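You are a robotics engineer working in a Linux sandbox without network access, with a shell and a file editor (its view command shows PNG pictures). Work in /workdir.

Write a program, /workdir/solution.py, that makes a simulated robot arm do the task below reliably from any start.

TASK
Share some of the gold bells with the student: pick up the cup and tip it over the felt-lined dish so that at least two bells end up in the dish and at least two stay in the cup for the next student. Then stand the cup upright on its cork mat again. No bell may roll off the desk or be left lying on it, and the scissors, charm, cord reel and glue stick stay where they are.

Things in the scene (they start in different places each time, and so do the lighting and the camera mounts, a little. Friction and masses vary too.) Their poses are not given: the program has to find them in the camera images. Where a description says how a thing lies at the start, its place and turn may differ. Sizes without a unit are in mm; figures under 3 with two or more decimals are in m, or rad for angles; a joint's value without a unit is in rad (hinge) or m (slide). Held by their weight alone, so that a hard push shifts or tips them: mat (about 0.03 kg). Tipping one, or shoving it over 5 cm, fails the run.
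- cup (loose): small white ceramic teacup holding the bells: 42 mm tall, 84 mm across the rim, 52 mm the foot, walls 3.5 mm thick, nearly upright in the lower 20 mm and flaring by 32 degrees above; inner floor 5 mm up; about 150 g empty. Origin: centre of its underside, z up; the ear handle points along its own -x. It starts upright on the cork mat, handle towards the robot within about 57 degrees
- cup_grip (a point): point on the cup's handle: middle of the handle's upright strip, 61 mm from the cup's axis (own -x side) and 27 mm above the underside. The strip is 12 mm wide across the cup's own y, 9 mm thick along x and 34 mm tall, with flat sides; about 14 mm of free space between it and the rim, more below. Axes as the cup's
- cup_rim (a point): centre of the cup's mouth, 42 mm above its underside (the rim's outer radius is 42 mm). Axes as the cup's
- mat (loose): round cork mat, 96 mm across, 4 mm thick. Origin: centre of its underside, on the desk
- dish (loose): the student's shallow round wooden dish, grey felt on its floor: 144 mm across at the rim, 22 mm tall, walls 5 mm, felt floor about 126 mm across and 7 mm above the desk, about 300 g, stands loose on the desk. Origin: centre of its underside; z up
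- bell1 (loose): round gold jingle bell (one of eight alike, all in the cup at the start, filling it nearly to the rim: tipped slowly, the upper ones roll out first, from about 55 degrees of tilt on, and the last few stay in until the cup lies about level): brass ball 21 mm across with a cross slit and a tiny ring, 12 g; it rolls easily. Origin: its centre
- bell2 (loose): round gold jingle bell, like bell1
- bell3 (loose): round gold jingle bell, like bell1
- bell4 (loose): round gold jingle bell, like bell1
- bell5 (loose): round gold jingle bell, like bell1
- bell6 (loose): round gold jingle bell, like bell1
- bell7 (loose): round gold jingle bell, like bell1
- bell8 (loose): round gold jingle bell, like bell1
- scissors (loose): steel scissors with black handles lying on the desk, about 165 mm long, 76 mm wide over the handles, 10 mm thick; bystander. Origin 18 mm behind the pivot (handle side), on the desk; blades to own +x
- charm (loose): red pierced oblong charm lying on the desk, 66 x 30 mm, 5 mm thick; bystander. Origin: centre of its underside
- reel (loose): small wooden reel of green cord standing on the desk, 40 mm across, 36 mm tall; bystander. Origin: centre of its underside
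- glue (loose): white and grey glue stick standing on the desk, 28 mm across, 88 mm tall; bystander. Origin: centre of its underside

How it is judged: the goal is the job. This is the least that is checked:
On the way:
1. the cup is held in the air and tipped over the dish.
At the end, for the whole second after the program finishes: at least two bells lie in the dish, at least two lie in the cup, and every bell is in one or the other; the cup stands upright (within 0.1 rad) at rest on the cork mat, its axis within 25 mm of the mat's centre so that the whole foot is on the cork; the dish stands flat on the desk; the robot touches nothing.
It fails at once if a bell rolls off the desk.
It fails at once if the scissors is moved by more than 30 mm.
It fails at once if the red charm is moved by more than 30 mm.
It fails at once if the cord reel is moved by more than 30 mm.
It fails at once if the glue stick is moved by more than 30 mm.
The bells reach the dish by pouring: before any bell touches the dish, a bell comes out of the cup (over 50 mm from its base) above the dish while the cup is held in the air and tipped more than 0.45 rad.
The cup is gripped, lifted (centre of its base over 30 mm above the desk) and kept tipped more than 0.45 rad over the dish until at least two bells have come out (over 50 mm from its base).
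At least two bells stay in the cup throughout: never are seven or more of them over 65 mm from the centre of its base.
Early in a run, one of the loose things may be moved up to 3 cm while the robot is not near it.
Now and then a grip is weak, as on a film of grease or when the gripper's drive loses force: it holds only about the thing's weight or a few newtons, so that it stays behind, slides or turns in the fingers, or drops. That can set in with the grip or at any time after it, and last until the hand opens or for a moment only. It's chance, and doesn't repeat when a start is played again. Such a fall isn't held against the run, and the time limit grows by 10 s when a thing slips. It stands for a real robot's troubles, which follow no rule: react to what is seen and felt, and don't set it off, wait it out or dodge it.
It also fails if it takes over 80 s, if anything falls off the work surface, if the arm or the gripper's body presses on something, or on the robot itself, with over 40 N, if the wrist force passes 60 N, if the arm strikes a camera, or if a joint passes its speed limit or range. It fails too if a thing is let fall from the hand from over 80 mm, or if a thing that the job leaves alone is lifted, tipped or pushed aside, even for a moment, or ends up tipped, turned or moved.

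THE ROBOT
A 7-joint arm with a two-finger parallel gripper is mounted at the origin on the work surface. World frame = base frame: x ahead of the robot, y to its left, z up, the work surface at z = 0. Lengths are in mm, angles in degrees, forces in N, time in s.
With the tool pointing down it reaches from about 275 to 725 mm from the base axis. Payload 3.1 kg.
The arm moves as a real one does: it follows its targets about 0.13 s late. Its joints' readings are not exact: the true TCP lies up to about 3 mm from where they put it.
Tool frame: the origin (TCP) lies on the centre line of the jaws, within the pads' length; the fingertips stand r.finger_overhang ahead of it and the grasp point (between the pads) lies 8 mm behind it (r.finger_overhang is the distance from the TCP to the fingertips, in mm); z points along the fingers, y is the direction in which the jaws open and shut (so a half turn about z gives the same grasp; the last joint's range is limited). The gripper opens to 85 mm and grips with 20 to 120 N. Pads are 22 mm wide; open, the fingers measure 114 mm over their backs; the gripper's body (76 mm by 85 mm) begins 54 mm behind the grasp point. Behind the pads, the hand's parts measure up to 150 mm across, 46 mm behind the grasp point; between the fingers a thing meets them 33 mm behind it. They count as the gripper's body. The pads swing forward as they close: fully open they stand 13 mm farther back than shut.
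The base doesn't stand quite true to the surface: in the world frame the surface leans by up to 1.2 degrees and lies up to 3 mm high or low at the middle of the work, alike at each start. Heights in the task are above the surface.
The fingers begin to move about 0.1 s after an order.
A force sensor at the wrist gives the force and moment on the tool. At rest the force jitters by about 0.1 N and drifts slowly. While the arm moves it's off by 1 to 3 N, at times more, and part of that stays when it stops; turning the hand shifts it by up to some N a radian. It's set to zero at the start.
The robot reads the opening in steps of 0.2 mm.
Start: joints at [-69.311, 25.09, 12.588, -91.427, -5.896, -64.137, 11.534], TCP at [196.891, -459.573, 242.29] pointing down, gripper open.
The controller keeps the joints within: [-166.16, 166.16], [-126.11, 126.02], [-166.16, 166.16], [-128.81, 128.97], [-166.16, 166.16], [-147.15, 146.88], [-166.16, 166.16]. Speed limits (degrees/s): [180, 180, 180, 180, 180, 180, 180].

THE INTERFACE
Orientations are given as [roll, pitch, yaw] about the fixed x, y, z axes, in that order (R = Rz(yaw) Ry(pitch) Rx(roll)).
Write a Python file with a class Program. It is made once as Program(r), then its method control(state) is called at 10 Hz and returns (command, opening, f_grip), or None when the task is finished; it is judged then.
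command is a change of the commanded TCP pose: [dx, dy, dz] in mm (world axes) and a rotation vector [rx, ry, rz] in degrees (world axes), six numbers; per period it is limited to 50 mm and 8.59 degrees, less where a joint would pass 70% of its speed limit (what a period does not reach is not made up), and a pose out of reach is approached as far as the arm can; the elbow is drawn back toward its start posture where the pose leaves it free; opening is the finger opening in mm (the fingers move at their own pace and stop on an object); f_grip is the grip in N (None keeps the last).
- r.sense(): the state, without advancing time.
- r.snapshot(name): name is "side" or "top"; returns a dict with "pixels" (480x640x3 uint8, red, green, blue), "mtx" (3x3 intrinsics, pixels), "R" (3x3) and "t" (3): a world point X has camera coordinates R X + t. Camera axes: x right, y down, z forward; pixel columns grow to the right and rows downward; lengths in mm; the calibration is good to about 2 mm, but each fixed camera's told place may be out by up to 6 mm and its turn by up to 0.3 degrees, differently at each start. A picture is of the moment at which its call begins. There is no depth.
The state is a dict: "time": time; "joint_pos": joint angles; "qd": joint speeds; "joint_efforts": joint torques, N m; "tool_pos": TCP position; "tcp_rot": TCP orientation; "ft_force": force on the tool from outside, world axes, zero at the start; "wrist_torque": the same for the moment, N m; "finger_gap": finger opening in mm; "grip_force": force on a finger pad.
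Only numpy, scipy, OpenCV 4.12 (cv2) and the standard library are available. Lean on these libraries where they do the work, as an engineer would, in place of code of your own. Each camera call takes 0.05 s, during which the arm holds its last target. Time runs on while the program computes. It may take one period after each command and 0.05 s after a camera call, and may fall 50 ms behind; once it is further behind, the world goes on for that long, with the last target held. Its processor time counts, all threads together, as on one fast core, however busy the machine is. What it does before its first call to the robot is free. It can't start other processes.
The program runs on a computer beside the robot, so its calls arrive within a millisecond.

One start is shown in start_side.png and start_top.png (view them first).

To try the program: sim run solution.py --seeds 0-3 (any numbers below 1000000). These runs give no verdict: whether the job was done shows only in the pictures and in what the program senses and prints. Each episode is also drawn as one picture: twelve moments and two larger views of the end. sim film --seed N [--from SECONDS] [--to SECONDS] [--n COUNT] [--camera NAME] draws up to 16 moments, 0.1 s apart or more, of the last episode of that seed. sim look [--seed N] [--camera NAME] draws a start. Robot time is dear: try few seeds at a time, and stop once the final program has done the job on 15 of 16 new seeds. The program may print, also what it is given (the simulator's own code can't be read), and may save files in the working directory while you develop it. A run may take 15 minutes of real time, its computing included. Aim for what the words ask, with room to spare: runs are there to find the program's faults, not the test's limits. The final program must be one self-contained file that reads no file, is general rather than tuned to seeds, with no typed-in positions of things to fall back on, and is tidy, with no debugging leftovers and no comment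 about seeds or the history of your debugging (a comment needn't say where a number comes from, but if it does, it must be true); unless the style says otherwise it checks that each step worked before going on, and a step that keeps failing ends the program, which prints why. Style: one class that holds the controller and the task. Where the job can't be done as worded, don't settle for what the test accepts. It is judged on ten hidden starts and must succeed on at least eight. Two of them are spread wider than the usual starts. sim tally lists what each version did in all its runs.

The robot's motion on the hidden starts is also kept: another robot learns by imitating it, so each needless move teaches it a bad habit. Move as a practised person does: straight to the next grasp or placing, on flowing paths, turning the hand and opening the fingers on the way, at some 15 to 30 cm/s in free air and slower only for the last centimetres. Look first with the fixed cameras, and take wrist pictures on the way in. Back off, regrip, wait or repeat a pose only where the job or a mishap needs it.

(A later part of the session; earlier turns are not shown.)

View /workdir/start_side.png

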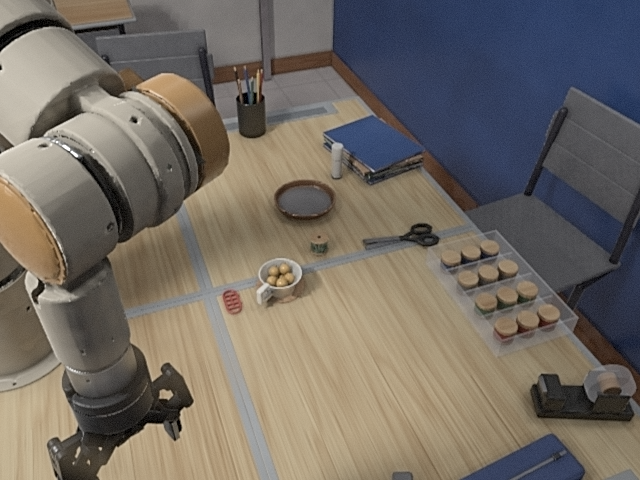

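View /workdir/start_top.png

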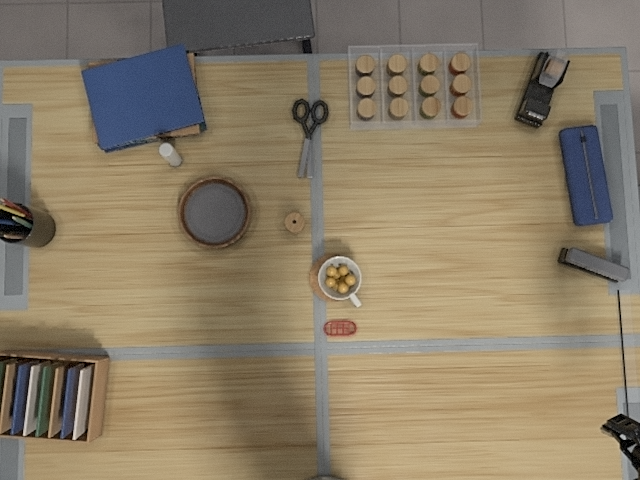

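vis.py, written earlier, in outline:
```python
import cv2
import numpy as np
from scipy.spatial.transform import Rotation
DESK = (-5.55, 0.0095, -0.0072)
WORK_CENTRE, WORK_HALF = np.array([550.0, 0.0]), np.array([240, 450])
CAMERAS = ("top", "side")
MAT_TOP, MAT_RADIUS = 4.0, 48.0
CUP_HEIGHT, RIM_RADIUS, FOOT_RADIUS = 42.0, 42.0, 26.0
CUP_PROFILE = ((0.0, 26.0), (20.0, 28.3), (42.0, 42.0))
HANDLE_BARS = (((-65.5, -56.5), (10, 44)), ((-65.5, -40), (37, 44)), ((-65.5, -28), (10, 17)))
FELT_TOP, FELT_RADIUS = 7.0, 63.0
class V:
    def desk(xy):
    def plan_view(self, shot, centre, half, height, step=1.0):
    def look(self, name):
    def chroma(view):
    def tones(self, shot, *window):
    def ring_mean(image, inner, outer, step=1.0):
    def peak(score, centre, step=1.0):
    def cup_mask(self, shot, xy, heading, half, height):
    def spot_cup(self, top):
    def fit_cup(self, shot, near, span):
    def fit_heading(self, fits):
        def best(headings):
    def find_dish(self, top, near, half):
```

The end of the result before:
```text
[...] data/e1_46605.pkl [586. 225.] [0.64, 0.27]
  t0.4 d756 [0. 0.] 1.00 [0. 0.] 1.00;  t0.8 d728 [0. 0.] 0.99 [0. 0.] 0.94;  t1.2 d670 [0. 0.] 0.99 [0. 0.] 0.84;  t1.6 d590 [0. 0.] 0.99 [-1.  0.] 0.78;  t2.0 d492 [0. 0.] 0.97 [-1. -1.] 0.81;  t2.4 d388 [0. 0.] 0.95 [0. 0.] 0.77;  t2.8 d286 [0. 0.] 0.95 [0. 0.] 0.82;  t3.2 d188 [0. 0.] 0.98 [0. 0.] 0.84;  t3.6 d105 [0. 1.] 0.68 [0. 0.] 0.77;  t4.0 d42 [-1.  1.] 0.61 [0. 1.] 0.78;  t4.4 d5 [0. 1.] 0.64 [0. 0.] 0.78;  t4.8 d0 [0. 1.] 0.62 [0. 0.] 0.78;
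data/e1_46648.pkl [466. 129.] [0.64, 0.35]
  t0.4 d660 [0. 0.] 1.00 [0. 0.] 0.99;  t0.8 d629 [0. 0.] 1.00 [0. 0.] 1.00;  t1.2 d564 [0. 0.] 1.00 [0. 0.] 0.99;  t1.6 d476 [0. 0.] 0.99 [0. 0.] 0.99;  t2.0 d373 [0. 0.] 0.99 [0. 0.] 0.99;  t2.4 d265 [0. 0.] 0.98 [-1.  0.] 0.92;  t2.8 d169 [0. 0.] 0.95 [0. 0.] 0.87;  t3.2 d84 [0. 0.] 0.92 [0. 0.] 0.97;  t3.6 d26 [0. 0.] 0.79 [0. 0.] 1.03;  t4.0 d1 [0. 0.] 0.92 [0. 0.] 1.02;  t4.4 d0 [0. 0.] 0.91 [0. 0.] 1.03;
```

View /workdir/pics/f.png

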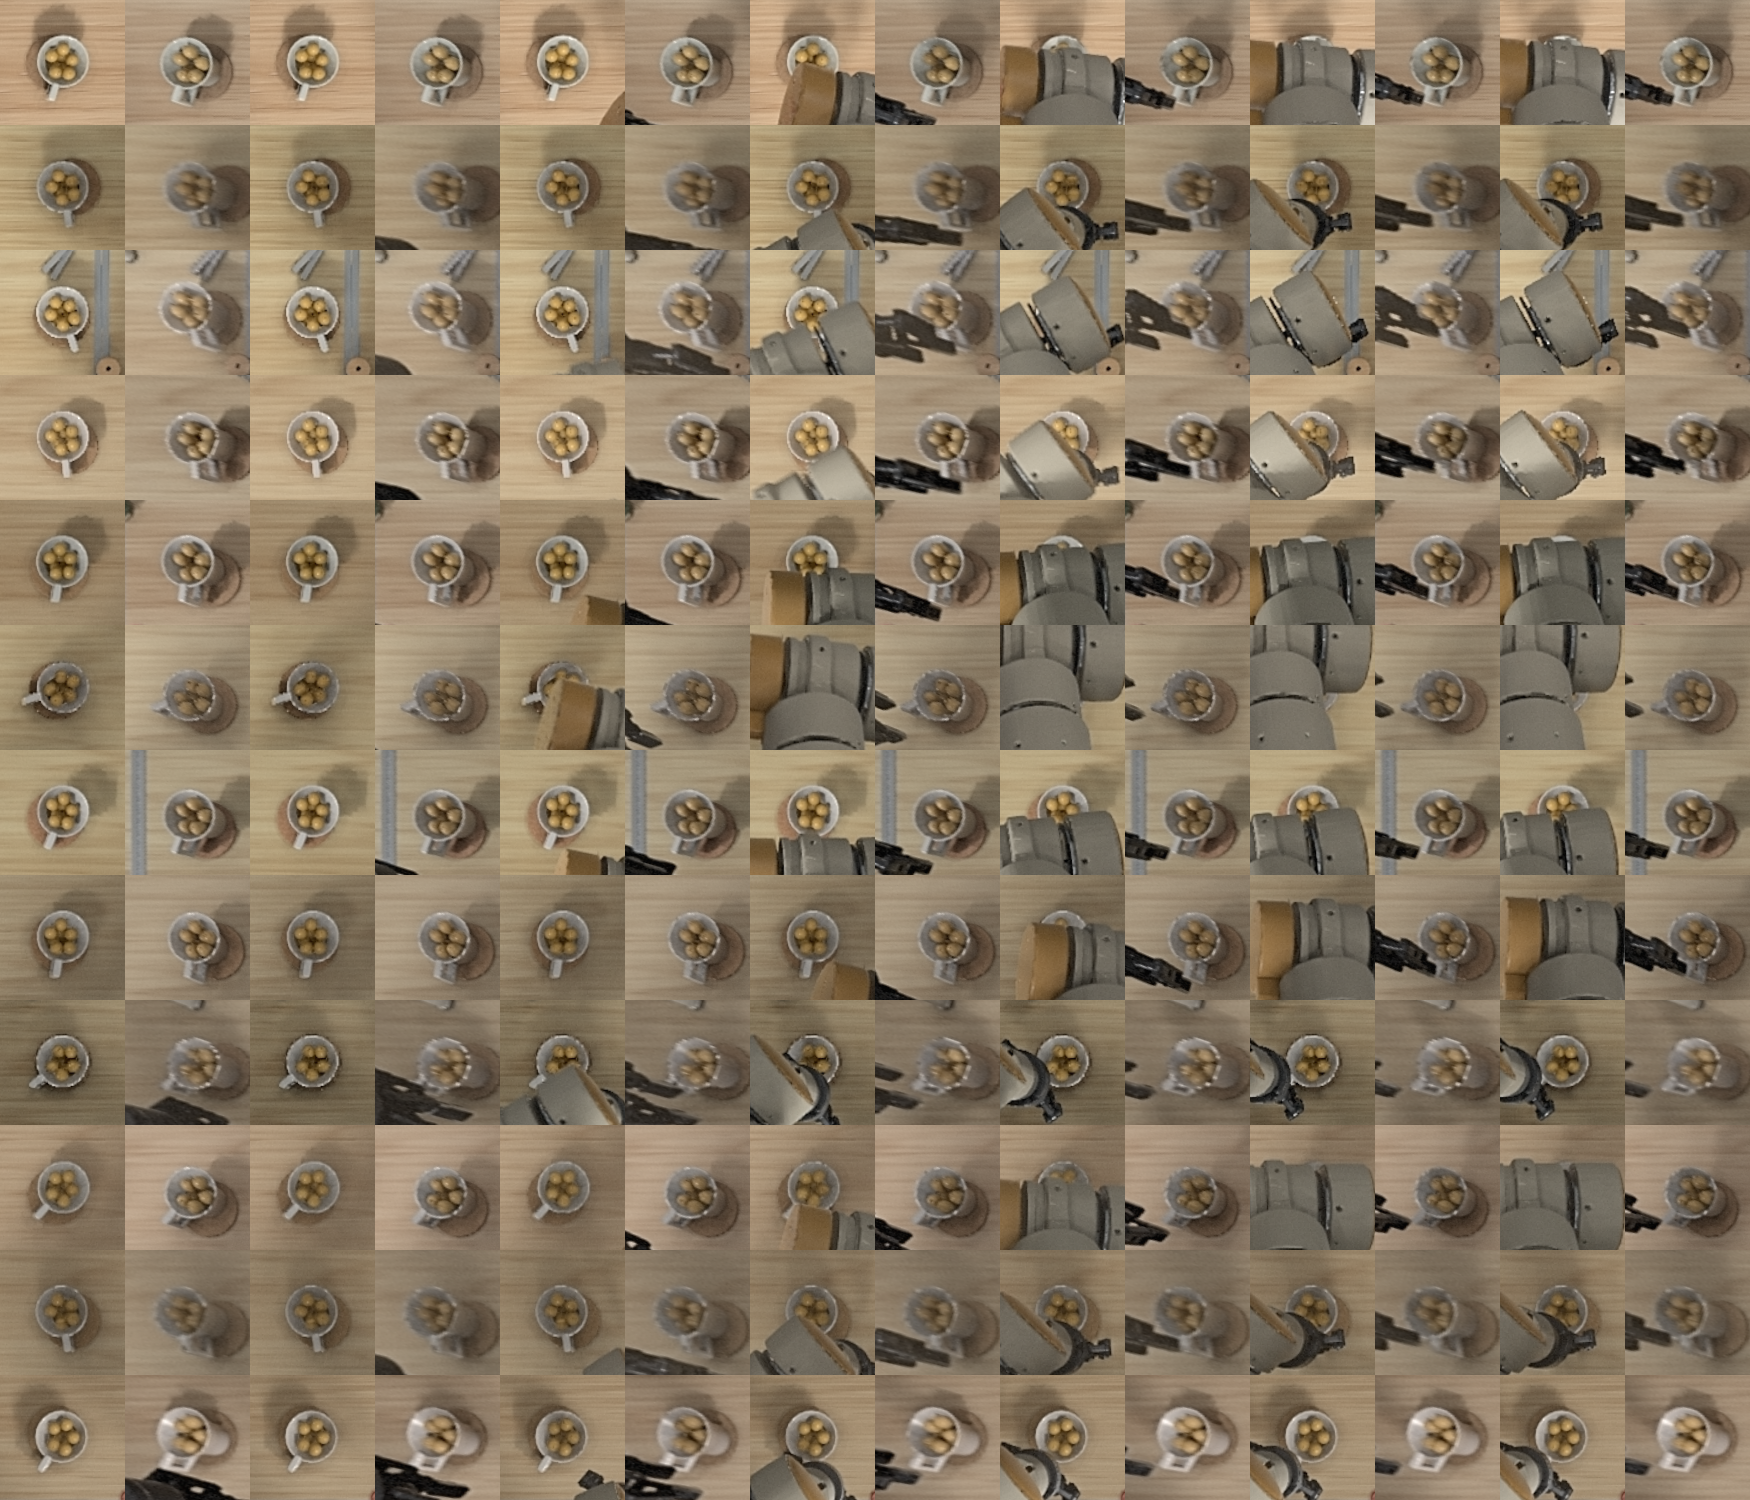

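```bash
cd /workdir; cat > t4.py <<'E'
from vis import *
import pickle,glob,time
np.set_printoptions(precision=0,suppress=True,linewidth=200)
class R:
    def __init__(s,d):s.d=d
    def snapshot(s,n):return s.d[n]
class W(V):
    def find_reel(self,top,side,near,half):
        view=self.plan_view(top,near,half,36,2)
        light=np.log(view[...,0])
        hole=np.clip(self.ring_mean(light,8,16,2)-self.ring_mean(light,0,3,2),0,.6)/.6
        cap=self.ring_mean(self.tones(top,near,half,36,2)[1],7,17,2)
        view=self.plan_view(side,near,half,12,2)
        cord=np.clip((view[...,1]*2/(view[...,0]+view[...,2])-1.03)/.08,-1,1)*(view[...,0]<1.03*view[...,1])
        cord=cv2.dilate(self.ring_mean(cord.astype(np.float32),0,12,2),np.ones((15,15)))
        return hole,cap,cord
rows=[]
for f in sorted(glob.glob('data/cap_*'))[:24]:
    p=W();p.r=R(pickle.load(open(f,'rb')));p.wood={};S=[p.look(n) for n in CAMERAS]
    a,b,c=p.find_reel(*S,WORK_CENTRE,WORK_HALF);s=a*np.clip(b+.5,0,1)
    x,q=p.peak(s,WORK_CENTRE,2);i=np.unravel_index(s.argmax(),s.shape);cv2.circle(s,i[::-1],15,0,-1);print(x,'%.2f %.2f %.2f'%(a[i],b[i],c[i]),*p.peak(s,WORK_CENTRE,2))
    rows.append(np.hstack([p.plan_view(s,x,40,z,.5).clip(0,255).astype(np.uint8)[::-1,::-1,::-1] for s,z in zip(S,(36,18))]))
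cv2.imwrite('pics/f.png',np.vstack([np.hstack(rows[4*i:4*i+4]) for i in range(6)]))
rows=[]
for f in sorted(glob.glob('data/e1_*')):
    log,pics=pickle.load(open(f,'rb'));a,b=[p.plan_view(pics[i][3][0],WORK_CENTRE+[60,0],(280,450),0,2) for i in(0,-1)]
    rows.append(np.clip(128+a-b,0,255).astype(np.uint8)[::-1,::-1,::-1])
cv2.imwrite('pics/g.png',np.vstack([np.hstack(rows[4*i:4*i+4]) for i in range(3)]))
E
python3 t4.py
```

View /workdir/pics/f.png

View /workdir/pics/g.png

```text
[330. 444.] 1.00 0.92 0.00 [ 442. -220.] 1.0
[338. 438.] 1.00 0.66 0.00 [576.  -6.] 1.0
[340. 436.] 1.00 0.63 0.00 [ 708. -136.] 1.0
[ 564. -280.] 1.00 0.92 0.00 [598.  22.] 0.9620935916900635
[332. 446.] 1.00 0.56 0.00 [ 534. -160.] 1.0
[334. 436.] 1.00 0.61 0.00 [492. 164.] 1.0
[330. 436.] 1.00 0.63 0.00 [610.  14.] 0.9845972061157227
[332. 430.] 1.00 0.37 0.04 [ 488. -230.] 0.8636871576309204
[334. 440.] 1.00 0.56 0.01 [570. 190.] 1.0
[ 606. -216.] 1.00 0.50 0.00 [630.   8.] 1.0
[336. 438.] 1.00 0.67 0.00 [584. -10.] 0.9829162955284119
[494. -10.] 1.00 0.87 0.06 [582.  62.] 0.8758608102798462
[338. 444.] 1.00 0.71 0.00 [550.  -4.] 0.9068602919578552
[334. 448.] 1.00 0.69 0.00 [ 476. -100.] 1.0
[328. 448.] 1.00 0.83 0.00 [536. -34.] 1.0
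[544. -14.] 0.96 0.52 0.85 [542. 130.] 0.7926972508430481
[594. 134.] 1.00 0.99 0.00 [588.   4.] 0.97578364610672
[330. 430.] 1.00 0.79 0.00 [584. -36.] 1.0
[334. 444.] 1.00 0.68 0.00 [ 644. -114.] 1.0
[ 610. -206.] 1.00 1.00 0.00 [622.  24.] 1.0
[338. 446.] 1.00 0.66 0.00 [566. -30.] 0.9973629117012024
[332. 430.] 1.00 0.57 0.00 [604. -66.] 1.0
[330. 446.] 1.00 0.70 0.00 [ 606. -160.] 1.0
[334. 438.] 1.00 0.58 0.00 [454.  94.] 1.0
```

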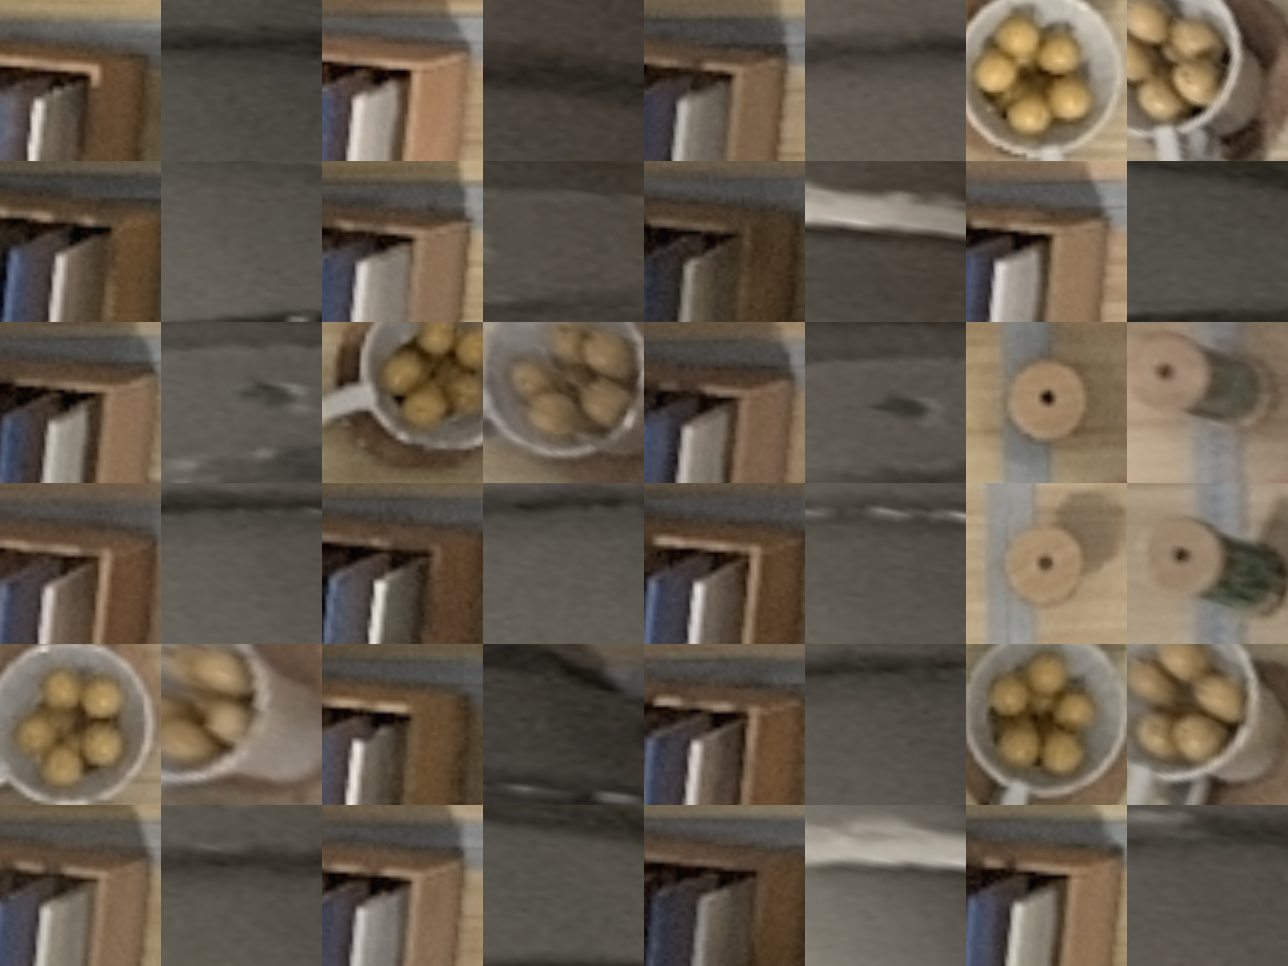

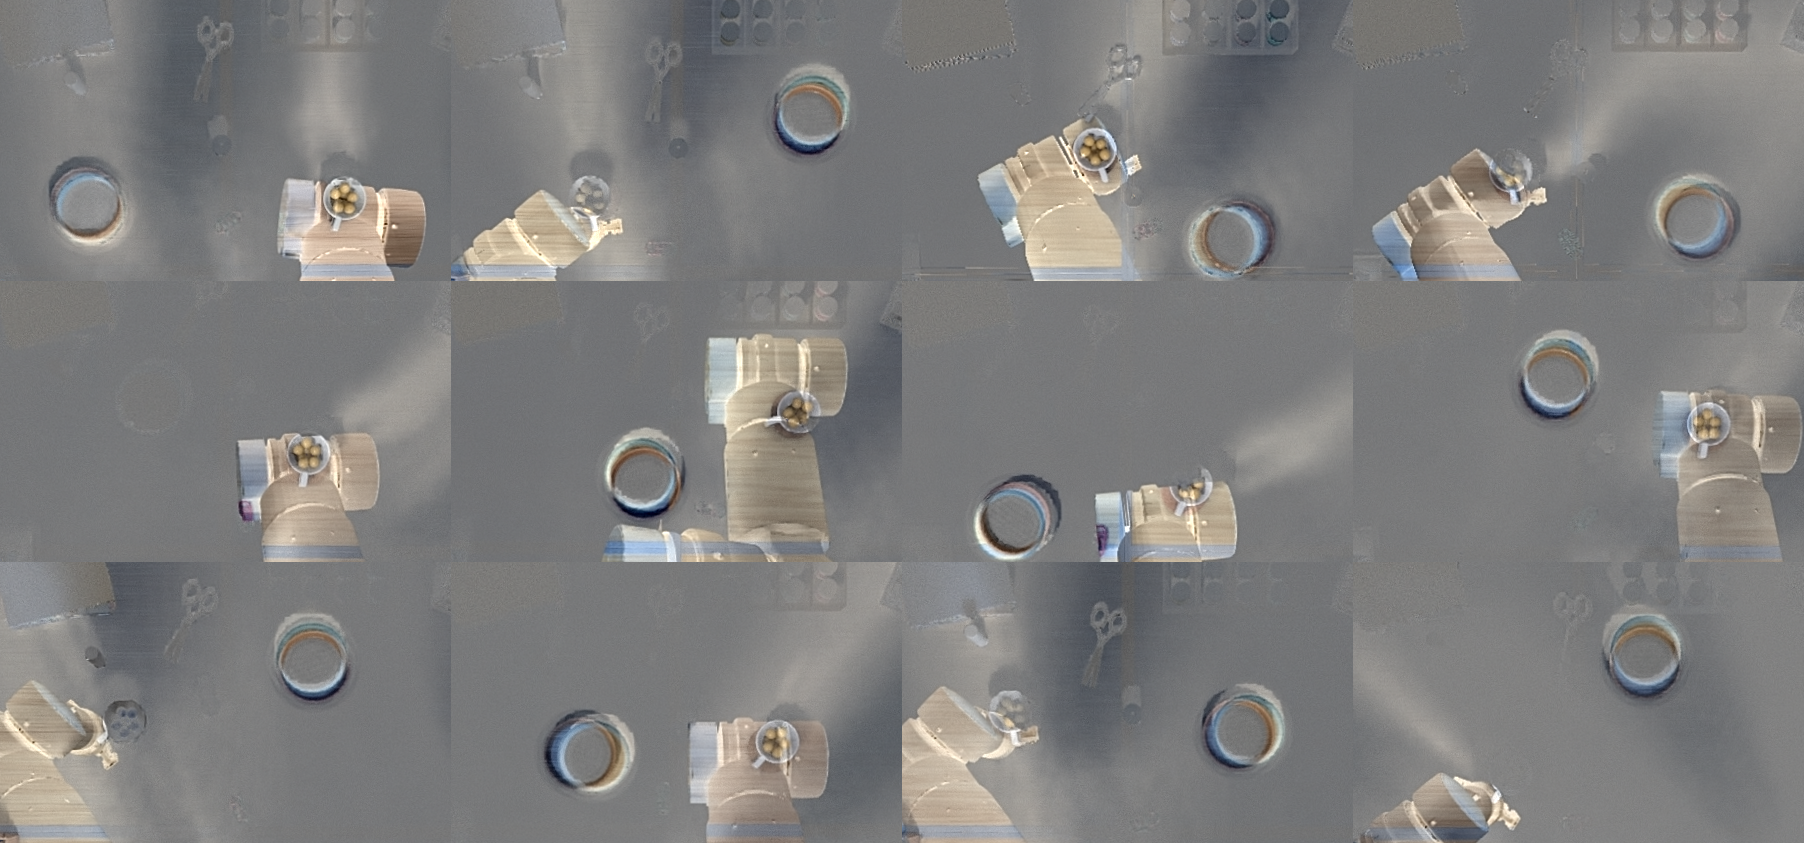

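```bash
cd /workdir; cat > t4.py <<'E'
from vis import *
import pickle,glob,time
np.set_printoptions(precision=0,suppress=True,linewidth=200)
class R:
    def __init__(s,d):s.d=d
    def snapshot(s,n):return s.d[n]
class W(V):
    def find_reel(self,top,side,near,half):
        light=np.log(self.plan_view(top,near,half,36,2)[...,0])
        cap=self.ring_mean(light,8,16,2)
        blotch=np.sqrt(np.maximum(self.ring_mean(light**2,8,16,2)-cap**2,0))
        hole=np.clip(cap-self.ring_mean(light,0,3,2),0,.5)-2*blotch
        red,green,blue=cv2.split(self.plan_view(side,near,half,0,2))
        cord=np.clip((green/np.maximum(red,blue)-.96)/.08,0,1)*np.clip((green/blue-1.05)/.05,0,1)
        cord=cv2.dilate(self.ring_mean(cord,0,12,2),np.ones((15,15)))
        return hole,cord
    def find_glue(self,shots,near,half):
        score=0;out=[]
        for shot,heights in zip(shots,((88,),(25,50,75))):
          for z in heights:
            view=self.plan_view(shot,near,half,z,3);grey=self.tones(shot,near,half,z,3)[0]
            if shot['name']=='top':
                light=np.log(view[...,2]);s=np.minimum(self.ring_mean(grey,0,11,3),(self.ring_mean(light,0,11,3)-self.ring_mean(light,18,28,3))/.4)
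            else: s=cv2.dilate(self.ring_mean(grey,0,9,3),np.ones((5,5)))+.3
            out.append(s)
        return np.min(out,0)
rows=[]
for f in sorted(glob.glob('data/cap_*'))[:24]:
    p=W();p.r=R(pickle.load(open(f,'rb')));p.wood={};S=[p.look(n) for n in CAMERAS];t=time.process_time()
    a,c=p.find_reel(*S,WORK_CENTRE,WORK_HALF);s=a*(.3+c)
    x,q=p.peak(s,WORK_CENTRE,2);i=np.unravel_index(s.argmax(),s.shape);cv2.circle(s,i[::-1],15,0,-1);print(x,'%.2f %.2f %.2f'%(q,a[i],c[i]),*p.peak(s,WORK_CENTRE,2),end=' | ')
    s=p.find_glue(S,WORK_CENTRE,WORK_HALF);g,q=p.peak(s,WORK_CENTRE,3);i=np.unravel_index(s.argmax(),s.shape);cv2.circle(s,i[::-1],12,0,-1);print(g,'%.2f'%q,*p.peak(s,WORK_CENTRE,3),time.process_time()-t)
    rows.append(np.hstack([p.plan_view(s,y,60,z,1).clip(0,255).astype(np.uint8)[::-1,::-1,::-1] for s,z,y in zip(S+S,(36,0,88,50),(x,x,g,g))]))
cv2.imwrite('pics/f.png',np.vstack([np.hstack(rows[3*i:3*i+3]) for i in range(8)]))
E
python3 t4.py
```

View /workdir/pics/f.png

```text
[640.  30.] 0.41 0.44 0.62 [654. 130.] 0.05551336333155632 | [316. 450.] 0.83 [790. 219.] 0.6242961287498474 0.10703474000000002
[576.  -6.] 0.46 0.44 0.74 [418.  38.] 0.06557770818471909 | [718. 279.] 1.00 [ 460. -114.] 0.9707427024841309 0.030490080999999947
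[ 708. -136.] 0.22 0.39 0.26 [590.  38.] 0.04487033560872078 | [733. 255.] 0.98 [328. 438.] 0.8793842792510986 0.02972785099999986
[596.  22.] 0.52 0.46 0.83 [790. 222.] 0.08498503267765045 | [697. 243.] 1.00 [325. 429.] 0.9211209416389465 0.027412390000000064
[648. -10.] 0.51 0.45 0.83 [ 534. -186.] 0.03521905094385147 | [790. 228.] 1.00 [319. 444.] 0.9464640021324158 0.028840540000000026
[592.  -4.] 0.24 0.43 0.26 [652.  46.] 0.07013605535030365 | [703. 279.] 1.00 [316. 441.] 0.8514066934585571 0.028162309999999913
[610.  14.] 0.53 0.45 0.88 [494. 134.] 0.04058176279067993 | [715. 270.] 1.00 [310. 441.] 0.7663893699645996 0.02720252099999998
[596.   6.] 0.37 0.43 0.56 [ 514. -216.] 0.061501629650592804 | [709. 285.] 1.00 [319. 435.] 0.91574627161026 0.028782701999999993
[598.  30.] 0.41 0.45 0.61 [404. -16.] 0.06587374955415726 | [ 640. -192.] 0.92 [319. 429.] 0.9086058735847473 0.026028708999999983
[630.   8.] 0.29 0.44 0.36 [790. 228.] 0.10477036982774734 | [445.  48.] 0.90 [730. 210.] 0.8091779351234436 0.02506241099999995
[584. -10.] 0.15 0.45 0.04 [790. 222.] 0.053613729774951935 | [733. 291.] 1.00 [310. 435.] 0.8121228814125061 0.028797203000000104
[496. -10.] 0.15 0.45 0.03 [434. -26.] 0.06543077528476715 | [682. 201.] 0.84 [310. 438.] 0.801914632320404 0.02682388999999996
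[548.  -4.] 0.47 0.45 0.75 [790. 228.] 0.09849745780229568 | [322. 447.] 0.89 [679. 261.] 0.8275499939918518 0.027905170000000146
[640.  -2.] 0.50 0.45 0.82 [688.  86.] 0.07985393702983856 | [310. 450.] 0.94 [790. 231.] 0.8950412273406982 0.030142859999999994
[538. -32.] 0.37 0.44 0.54 [ 592. -274.] 0.05259329453110695 | [691. 327.] 0.86 [ 622. -261.] 0.7992727160453796 0.028731901999999865
[544. -14.] 0.47 0.46 0.73 [542. 108.] 0.06388512253761292 | [310. 450.] 0.89 [571. 114.] 0.7661664485931396 0.029907020000000006
[586.   4.] 0.49 0.44 0.82 [570. 128.] 0.046347007155418396 | [ 409. -219.] 0.69 [313. 432.] 0.6896328926086426 0.026214599999999866
[584. -34.] 0.49 0.47 0.74 [ 646. -286.] 0.07242590934038162 | [787. 219.] 1.00 [319. 444.] 0.91407310962677 0.028082021999999984
[580.  14.] 0.55 0.46 0.90 [ 664. -144.] 0.04105343669652939 | [322. 444.] 0.92 [484. 243.] 0.8979547023773193 0.026534650000000104
[622.  24.] 0.55 0.45 0.92 [430. -52.] 0.07606852054595947 | [700. 234.] 1.00 [322. 438.] 0.8479344844818115 0.02518870900000003
[564. -30.] 0.38 0.45 0.54 [576. 214.] 0.06028839945793152 | [736. 252.] 1.00 [319. 447.] 0.8570076823234558 0.026061988999999786
[604. -64.] 0.45 0.40 0.84 [ 452. -276.] 0.052991483360528946 | [721. 225.] 1.00 [316. 438.] 0.8906787037849426 0.027150561000000017
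[620. -50.] 0.34 0.43 0.49 [682.  90.] 0.06297320127487183 | [316. 441.] 0.90 [493.  18.] 0.8228623867034912 0.02750695999999997
[578. -16.] 0.46 0.40 0.85 [790. 264.] 0.055244386196136475 | [ 520. -222.] 0.95 [724. 240.] 0.9335235953330994 0.027905639999999954
```

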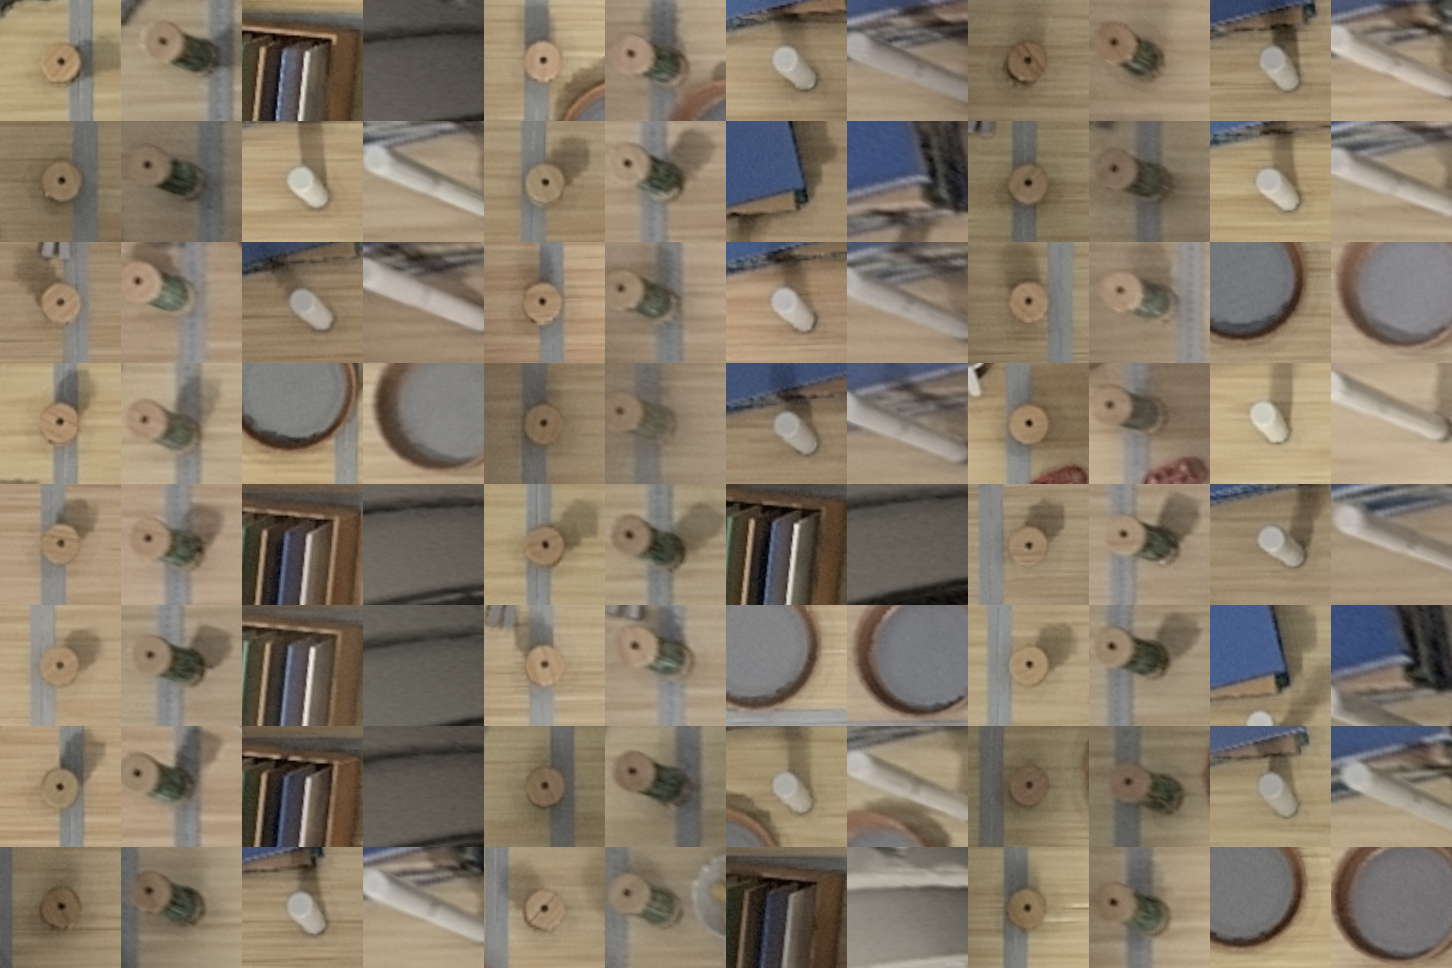

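```bash
cd /workdir; python3 - <<'E'
s=open('t4.py').read()
a=s.index('class W');b=s.index('rows=[]')
s=s[:a]+'''class W(V):
    def find_reel(self,shots,near,half):
        holes=[]
        for shot in shots:
            light=np.log(self.plan_view(shot,near,half,36,2)[...,0])
            cap=self.ring_mean(light,8,15,2)
            blotch=np.sqrt(np.maximum(self.ring_mean(light**2,8,15,2)-cap**2,0))
            holes.append(np.maximum(np.minimum(cap-self.ring_mean(light,0,3,2),.5)-2*blotch,0))
        return holes[0],cv2.dilate(holes[1],np.ones((21,21)))
    def find_glue(self,shots,near,half):
        def white(shot,z):
            view=self.plan_view(shot,near,half,z,3);grey,red=self.chroma(view)
            return np.clip((0.16-np.abs(grey-.98))/.08,0,1),np.log(view[...,2])
        w,light=white(shots[0],60)
        out=[self.ring_mean(w,0,12,3)-self.ring_mean(w,27,39,3),(self.ring_mean(light,0,12,3)-self.ring_mean(light,27,39,3))/.3]
        out+=[cv2.dilate(self.ring_mean(white(shots[1],z)[0],0,9,3),np.ones((9,9))) for z in(20,70)]
        return np.min(out,0)
'''+s[b:]
s=s.replace('p.find_reel(*S,','p.find_reel(S,').replace('s=a*(.3+c)','s=np.sqrt(a*c)')
open('t4.py','w').write(s)
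E
python3 t4.py
```

```text
[640.  30.] 0.45 0.45 0.44 [768. 270.] 0.10043083876371384 | [352.  63.] 0.69 [352. 381.] 0.6539598703384399 0.10784708300000001
[578.  -6.] 0.45 0.45 0.45 [516. 246.] 0.21667419373989105 | [721. 282.] 0.95 [ 358. -249.] 0.6120808720588684 0.03463140999999992
[ 710. -136.] 0.42 0.39 0.44 [590.  36.] 0.16775770485401154 | [733. 255.] 0.89 [322. 447.] 0.6967195272445679 0.029724061999999996
[596.  22.] 0.47 0.46 0.47 [ 582. -254.] 0.15094716846942902 | [703. 249.] 0.97 [313. 450.] 0.7682504653930664 0.02993198999999991
[648. -10.] 0.45 0.45 0.46 [ 534. -186.] 0.12832759320735931 | [355. 363.] 0.77 [700. 321.] 0.7642331123352051 0.03316551400000001
[592.  -2.] 0.44 0.44 0.44 [496. 142.] 0.1946495771408081 | [706. 285.] 0.93 [310. 438.] 0.6105087995529175 0.03169572200000004
[610.  14.] 0.46 0.45 0.46 [494. 134.] 0.16288672387599945 | [718. 273.] 0.96 [352. 381.] 0.7288830876350403 0.028752090000000008
[596.   6.] 0.44 0.44 0.45 [ 514. -214.] 0.21232283115386963 | [709. 285.] 0.97 [310. 447.] 0.92597496509552 0.029634791000000105
[600.  28.] 0.43 0.45 0.42 [550. 184.] 0.17199936509132385 | [313. 447.] 0.82 [358. 381.] 0.7987574338912964 0.02736763299999989
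[630.  10.] 0.41 0.44 0.38 [ 790. -320.] 0.09398519992828369 | [409.   3.] 0.77 [361. 387.] 0.7480666041374207 0.03011254199999991
[584. -10.] 0.38 0.45 0.32 [602. 248.] 0.18563207983970642 | [730. 291.] 0.90 [355. -54.] 0.7937756776809692 0.032601051999999964
[496.  -8.] 0.42 0.45 0.40 [616.  72.] 0.1771506816148758 | [538.   0.] 0.82 [691. 207.] 0.8102794289588928 0.030703731000000012
[548.  -4.] 0.45 0.45 0.45 [ 524. -196.] 0.06314342468976974 | [361. 384.] 0.80 [682. 267.] 0.7785459160804749 0.0287877299999999
[638.  -2.] 0.45 0.44 0.45 [ 470. -144.] 0.12934324145317078 | [358.  96.] 0.81 [355. 144.] 0.7735258340835571 0.03141425099999995
[538. -34.] 0.44 0.44 0.45 [ 592. -274.] 0.1268978714942932 | [694. 327.] 0.84 [ 553. -240.] 0.7203952670097351 0.03293289300000013
[544. -14.] 0.46 0.46 0.47 [540. 106.] 0.1481250375509262 | [ 355. -180.] 0.75 [ 355. -270.] 0.7461653351783752 0.03174714100000009
[588.   2.] 0.44 0.44 0.45 [570. 128.] 0.15233810245990753 | [ 349. -246.] 0.74 [706. 249.] 0.7086111307144165 0.029539443
[584. -34.] 0.47 0.47 0.46 [ 626. -320.] 0.0626114159822464 | [310. 450.] 0.87 [493.  -6.] 0.7483912706375122 0.026696733000000084
[578.  14.] 0.46 0.46 0.46 [ 670. -102.] 0.14654596149921417 | [670.   3.] 0.74 [355. 372.] 0.7400121688842773 0.028025270000000102
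[624.  24.] 0.44 0.45 0.43 [ 630. -220.] 0.1512630432844162 | [706. 243.] 0.92 [ 637. -225.] 0.6358391642570496 0.02745157999999992
[564. -30.] 0.45 0.45 0.46 [576. 214.] 0.15303854644298553 | [739. 252.] 0.91 [538. 180.] 0.5612643957138062 0.02733947899999989
[604. -62.] 0.40 0.40 0.40 [ 452. -230.] 0.1688554584980011 | [724. 228.] 0.99 [310. 450.] 0.899712085723877 0.027823618999999855
[620. -48.] 0.45 0.44 0.45 [ 564. -174.] 0.1448831856250763 | [703. 294.] 0.94 [433.  -3.] 0.8332970142364502 0.028494851000000043
[580. -16.] 0.41 0.41 0.41 [454.  96.] 0.13391812145709991 | [730. 243.] 0.89 [310. 447.] 0.8473663330078125 0.028269239999999973
```

```bash
cd /workdir; python3 - <<'E'
s=open('t4.py').read()
a=s.index('        w,light=white');b=s.index('        out+=')
s=s[:a]+'''        w,light=white(shots[0],50)
        around=(np.abs(np.hypot(*np.mgrid[-13:14,-13:14])-12.5)<.6).astype(np.uint8)
        w=self.ring_mean(w,0,11,3)
        out=[w-cv2.dilate(w,around),(self.ring_mean(light,0,12,3)-self.ring_mean(light,27,39,3))/.3]
'''+s[b:]
open('t4.py','w').write(s)
E
python3 t4.py | cut -d'|' -f2
```

View /workdir/pics/f.png

```text
 [ 790. -426.] 0.31 [739. 285.] 0.28236955404281616 0.1262011380000001
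 [721. 282.] 0.87 [310. 441.] 0.5018258690834045 0.027074001000000014
 [733. 255.] 0.89 [310. 447.] 0.6539741158485413 0.027011838999999926
 [700. 246.] 0.94 [310. 441.] 0.7375742793083191 0.028443833999999946
 [700. 324.] 0.76 [ 790. -447.] 0.5389190912246704 0.029766021000000142
 [703. 282.] 0.88 [310. 441.] 0.6105087995529175 0.02771989999999991
 [715. 270.] 0.91 [ 790. -198.] 0.14019489288330078 0.02768675999999992
 [712. 288.] 0.94 [310. 450.] 0.712121844291687 0.026861911999999988
 [310. 450.] 0.92 [694. 264.] 0.5122429728507996 0.027713070000000117
 [739. 213.] 0.67 [ 652. -225.] 0.1971159279346466 0.02636946100000004
 [310. 447.] 0.57 [742. 300.] 0.454758882522583 0.028986399999999968
 [691. 210.] 0.81 [ 784. -450.] 0.43928730487823486 0.027428801000000114
 [685. 267.] 0.78 [ 487. -159.] 0.2712133526802063 0.027530838999999974
 [436. -99.] 0.37 [688. 303.] 0.3214733302593231 0.025708800000000087
 [697. 330.] 0.84 [ 550. -237.] 0.5128121376037598 0.025312400000000013
 [709. 237.] 0.51 [499. 126.] 0.32010743021965027 0.02705523100000007
 [709. 249.] 0.71 [310. 450.] 0.508885383605957 0.02496889999999996
 [730. 228.] 0.70 [ 790. -450.] 0.6325634121894836 0.02451283900000001
 [718. 303.] 0.47 [ 622. -153.] 0.37453025579452515 0.026661849999999987
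 [703. 240.] 0.91 [ 571. -189.] 0.396958589553833 0.029222159999999997
 [739. 255.] 0.91 [310. 450.] 0.33156949281692505 0.030436300999999943
 [724. 228.] 0.97 [310. 450.] 0.8101865649223328 0.02759770000000006
 [700. 291.] 0.90 [ 787. -450.] 0.463033527135849 0.02603216900000005
 [733. 243.] 0.89 [310. 450.] 0.8414586782455444 0.027235579999999926
```

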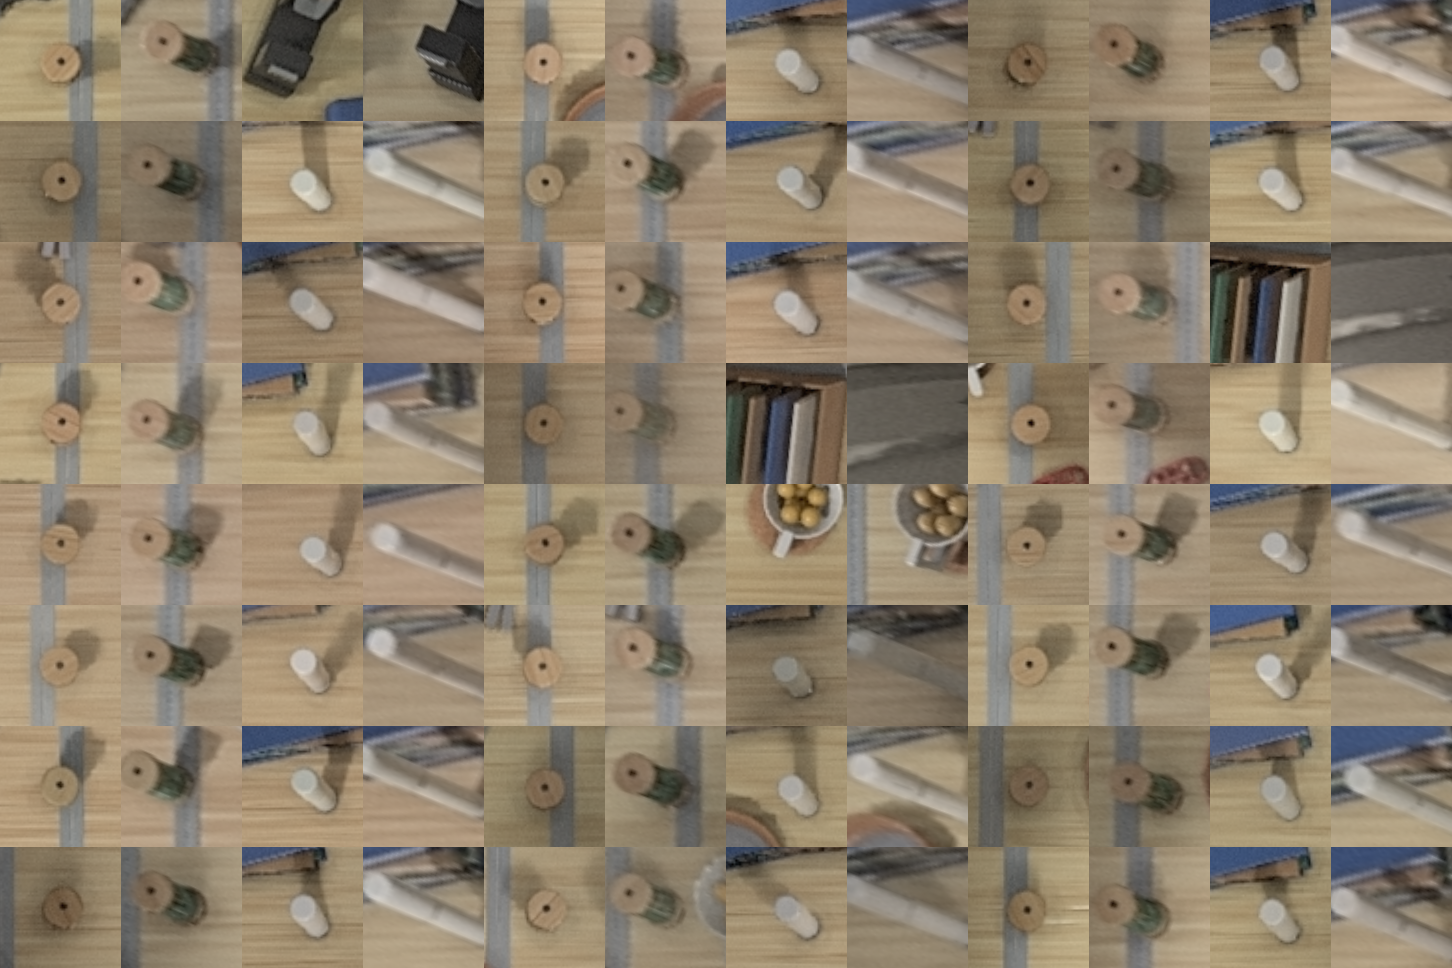

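```bash
cd /workdir; python3 - <<'E'
s=open('t4.py').read()
a=s.index('    def find_glue');b=s.index('rows=[]')
s=s[:a]+'''    def find_glue(self,shots,near,half):
        def white(shot,z):
            grey=self.chroma(self.plan_view(shot,near,half,z,3))[0];wood=self.wood[shot['name']][0]
            return self.ring_mean(np.clip((grey-wood-.03)/.1,0,1)*(grey<1.15).astype(np.float32),0,10,3)
        around=(np.abs(np.hypot(*np.mgrid[-13:14,-13:14])-12.5)<.6).astype(np.uint8)
        w=white(shots[0],50);low=white(shots[1],20);high=white(shots[1],70)
        low=low-np.minimum(np.roll(low,9,0),np.roll(low,-9,0))
        return np.minimum(w-cv2.dilate(w,around),cv2.dilate(np.minimum(low,high),np.ones((9,9))))
'''+s[b:]
open('t4.py','w').write(s)
E
python3 t4.py | cut -d'|' -f2
```

```text
 [ 787. -426.] 0.56 [ 790. -306.] 0.25349459052085876 0.10944943200000001
 [718. 282.] 0.91 [310. 438.] 0.3777216970920563 0.025906651000000003
 [733. 255.] 0.83 [316. 441.] 0.6030395030975342 0.023749959000000098
 [697. 246.] 0.92 [ 784. -438.] 0.6661285758018494 0.02308025800000002
 [697. 321.] 0.61 [ 787. -429.] 0.5303391814231873 0.025282798999999967
 [703. 285.] 0.89 [310. 441.] 0.6299060583114624 0.02445098899999998
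 [715. 270.] 0.97 [ 784. -441.] 0.4484761655330658 0.02357263899999995
 [712. 288.] 0.89 [310. 450.] 0.6731929779052734 0.025172970999999933
 [313. 444.] 0.77 [688. 264.] 0.31957173347473145 0.026747099999999913
 [736. 219.] 0.56 [313. 450.] 0.25232526659965515 0.025264379000000003
 [313. 441.] 0.52 [790. 216.] 0.4011806547641754 0.028512021999999915
 [691. 219.] 0.58 [757. 315.] 0.406952828168869 0.026275459000000057
 [676. 264.] 0.57 [ 790. -429.] 0.19051390886306763 0.028371150999999983
 [310. 450.] 0.69 [ 790. -432.] 0.5771653652191162 0.027423833000000064
 [691. 327.] 0.62 [ 790. -432.] 0.5953915119171143 0.02523906000000009
 [ 787. -426.] 0.48 [706. 231.] 0.3699778914451599 0.026386850000000184
 [703. 246.] 0.39 [310. 447.] 0.36334720253944397 0.024595119
 [310. 447.] 0.63 [724. 225.] 0.5648970603942871 0.024352739000000012
 [718. 300.] 0.54 [ 790. -432.] 0.41517210006713867 0.028087951000000055
 [703. 243.] 0.87 [310. 444.] 0.7082579731941223 0.026443109999999992
 [736. 249.] 0.85 [310. 447.] 0.6480279564857483 0.030901480999999897
 [721. 228.] 0.93 [310. 435.] 0.6615215539932251 0.02652535899999986
 [700. 291.] 0.91 [310. 450.] 0.35988545417785645 0.02932772200000011
 [727. 249.] 0.77 [310. 438.] 0.7487217783927917 0.023823037999999963
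```

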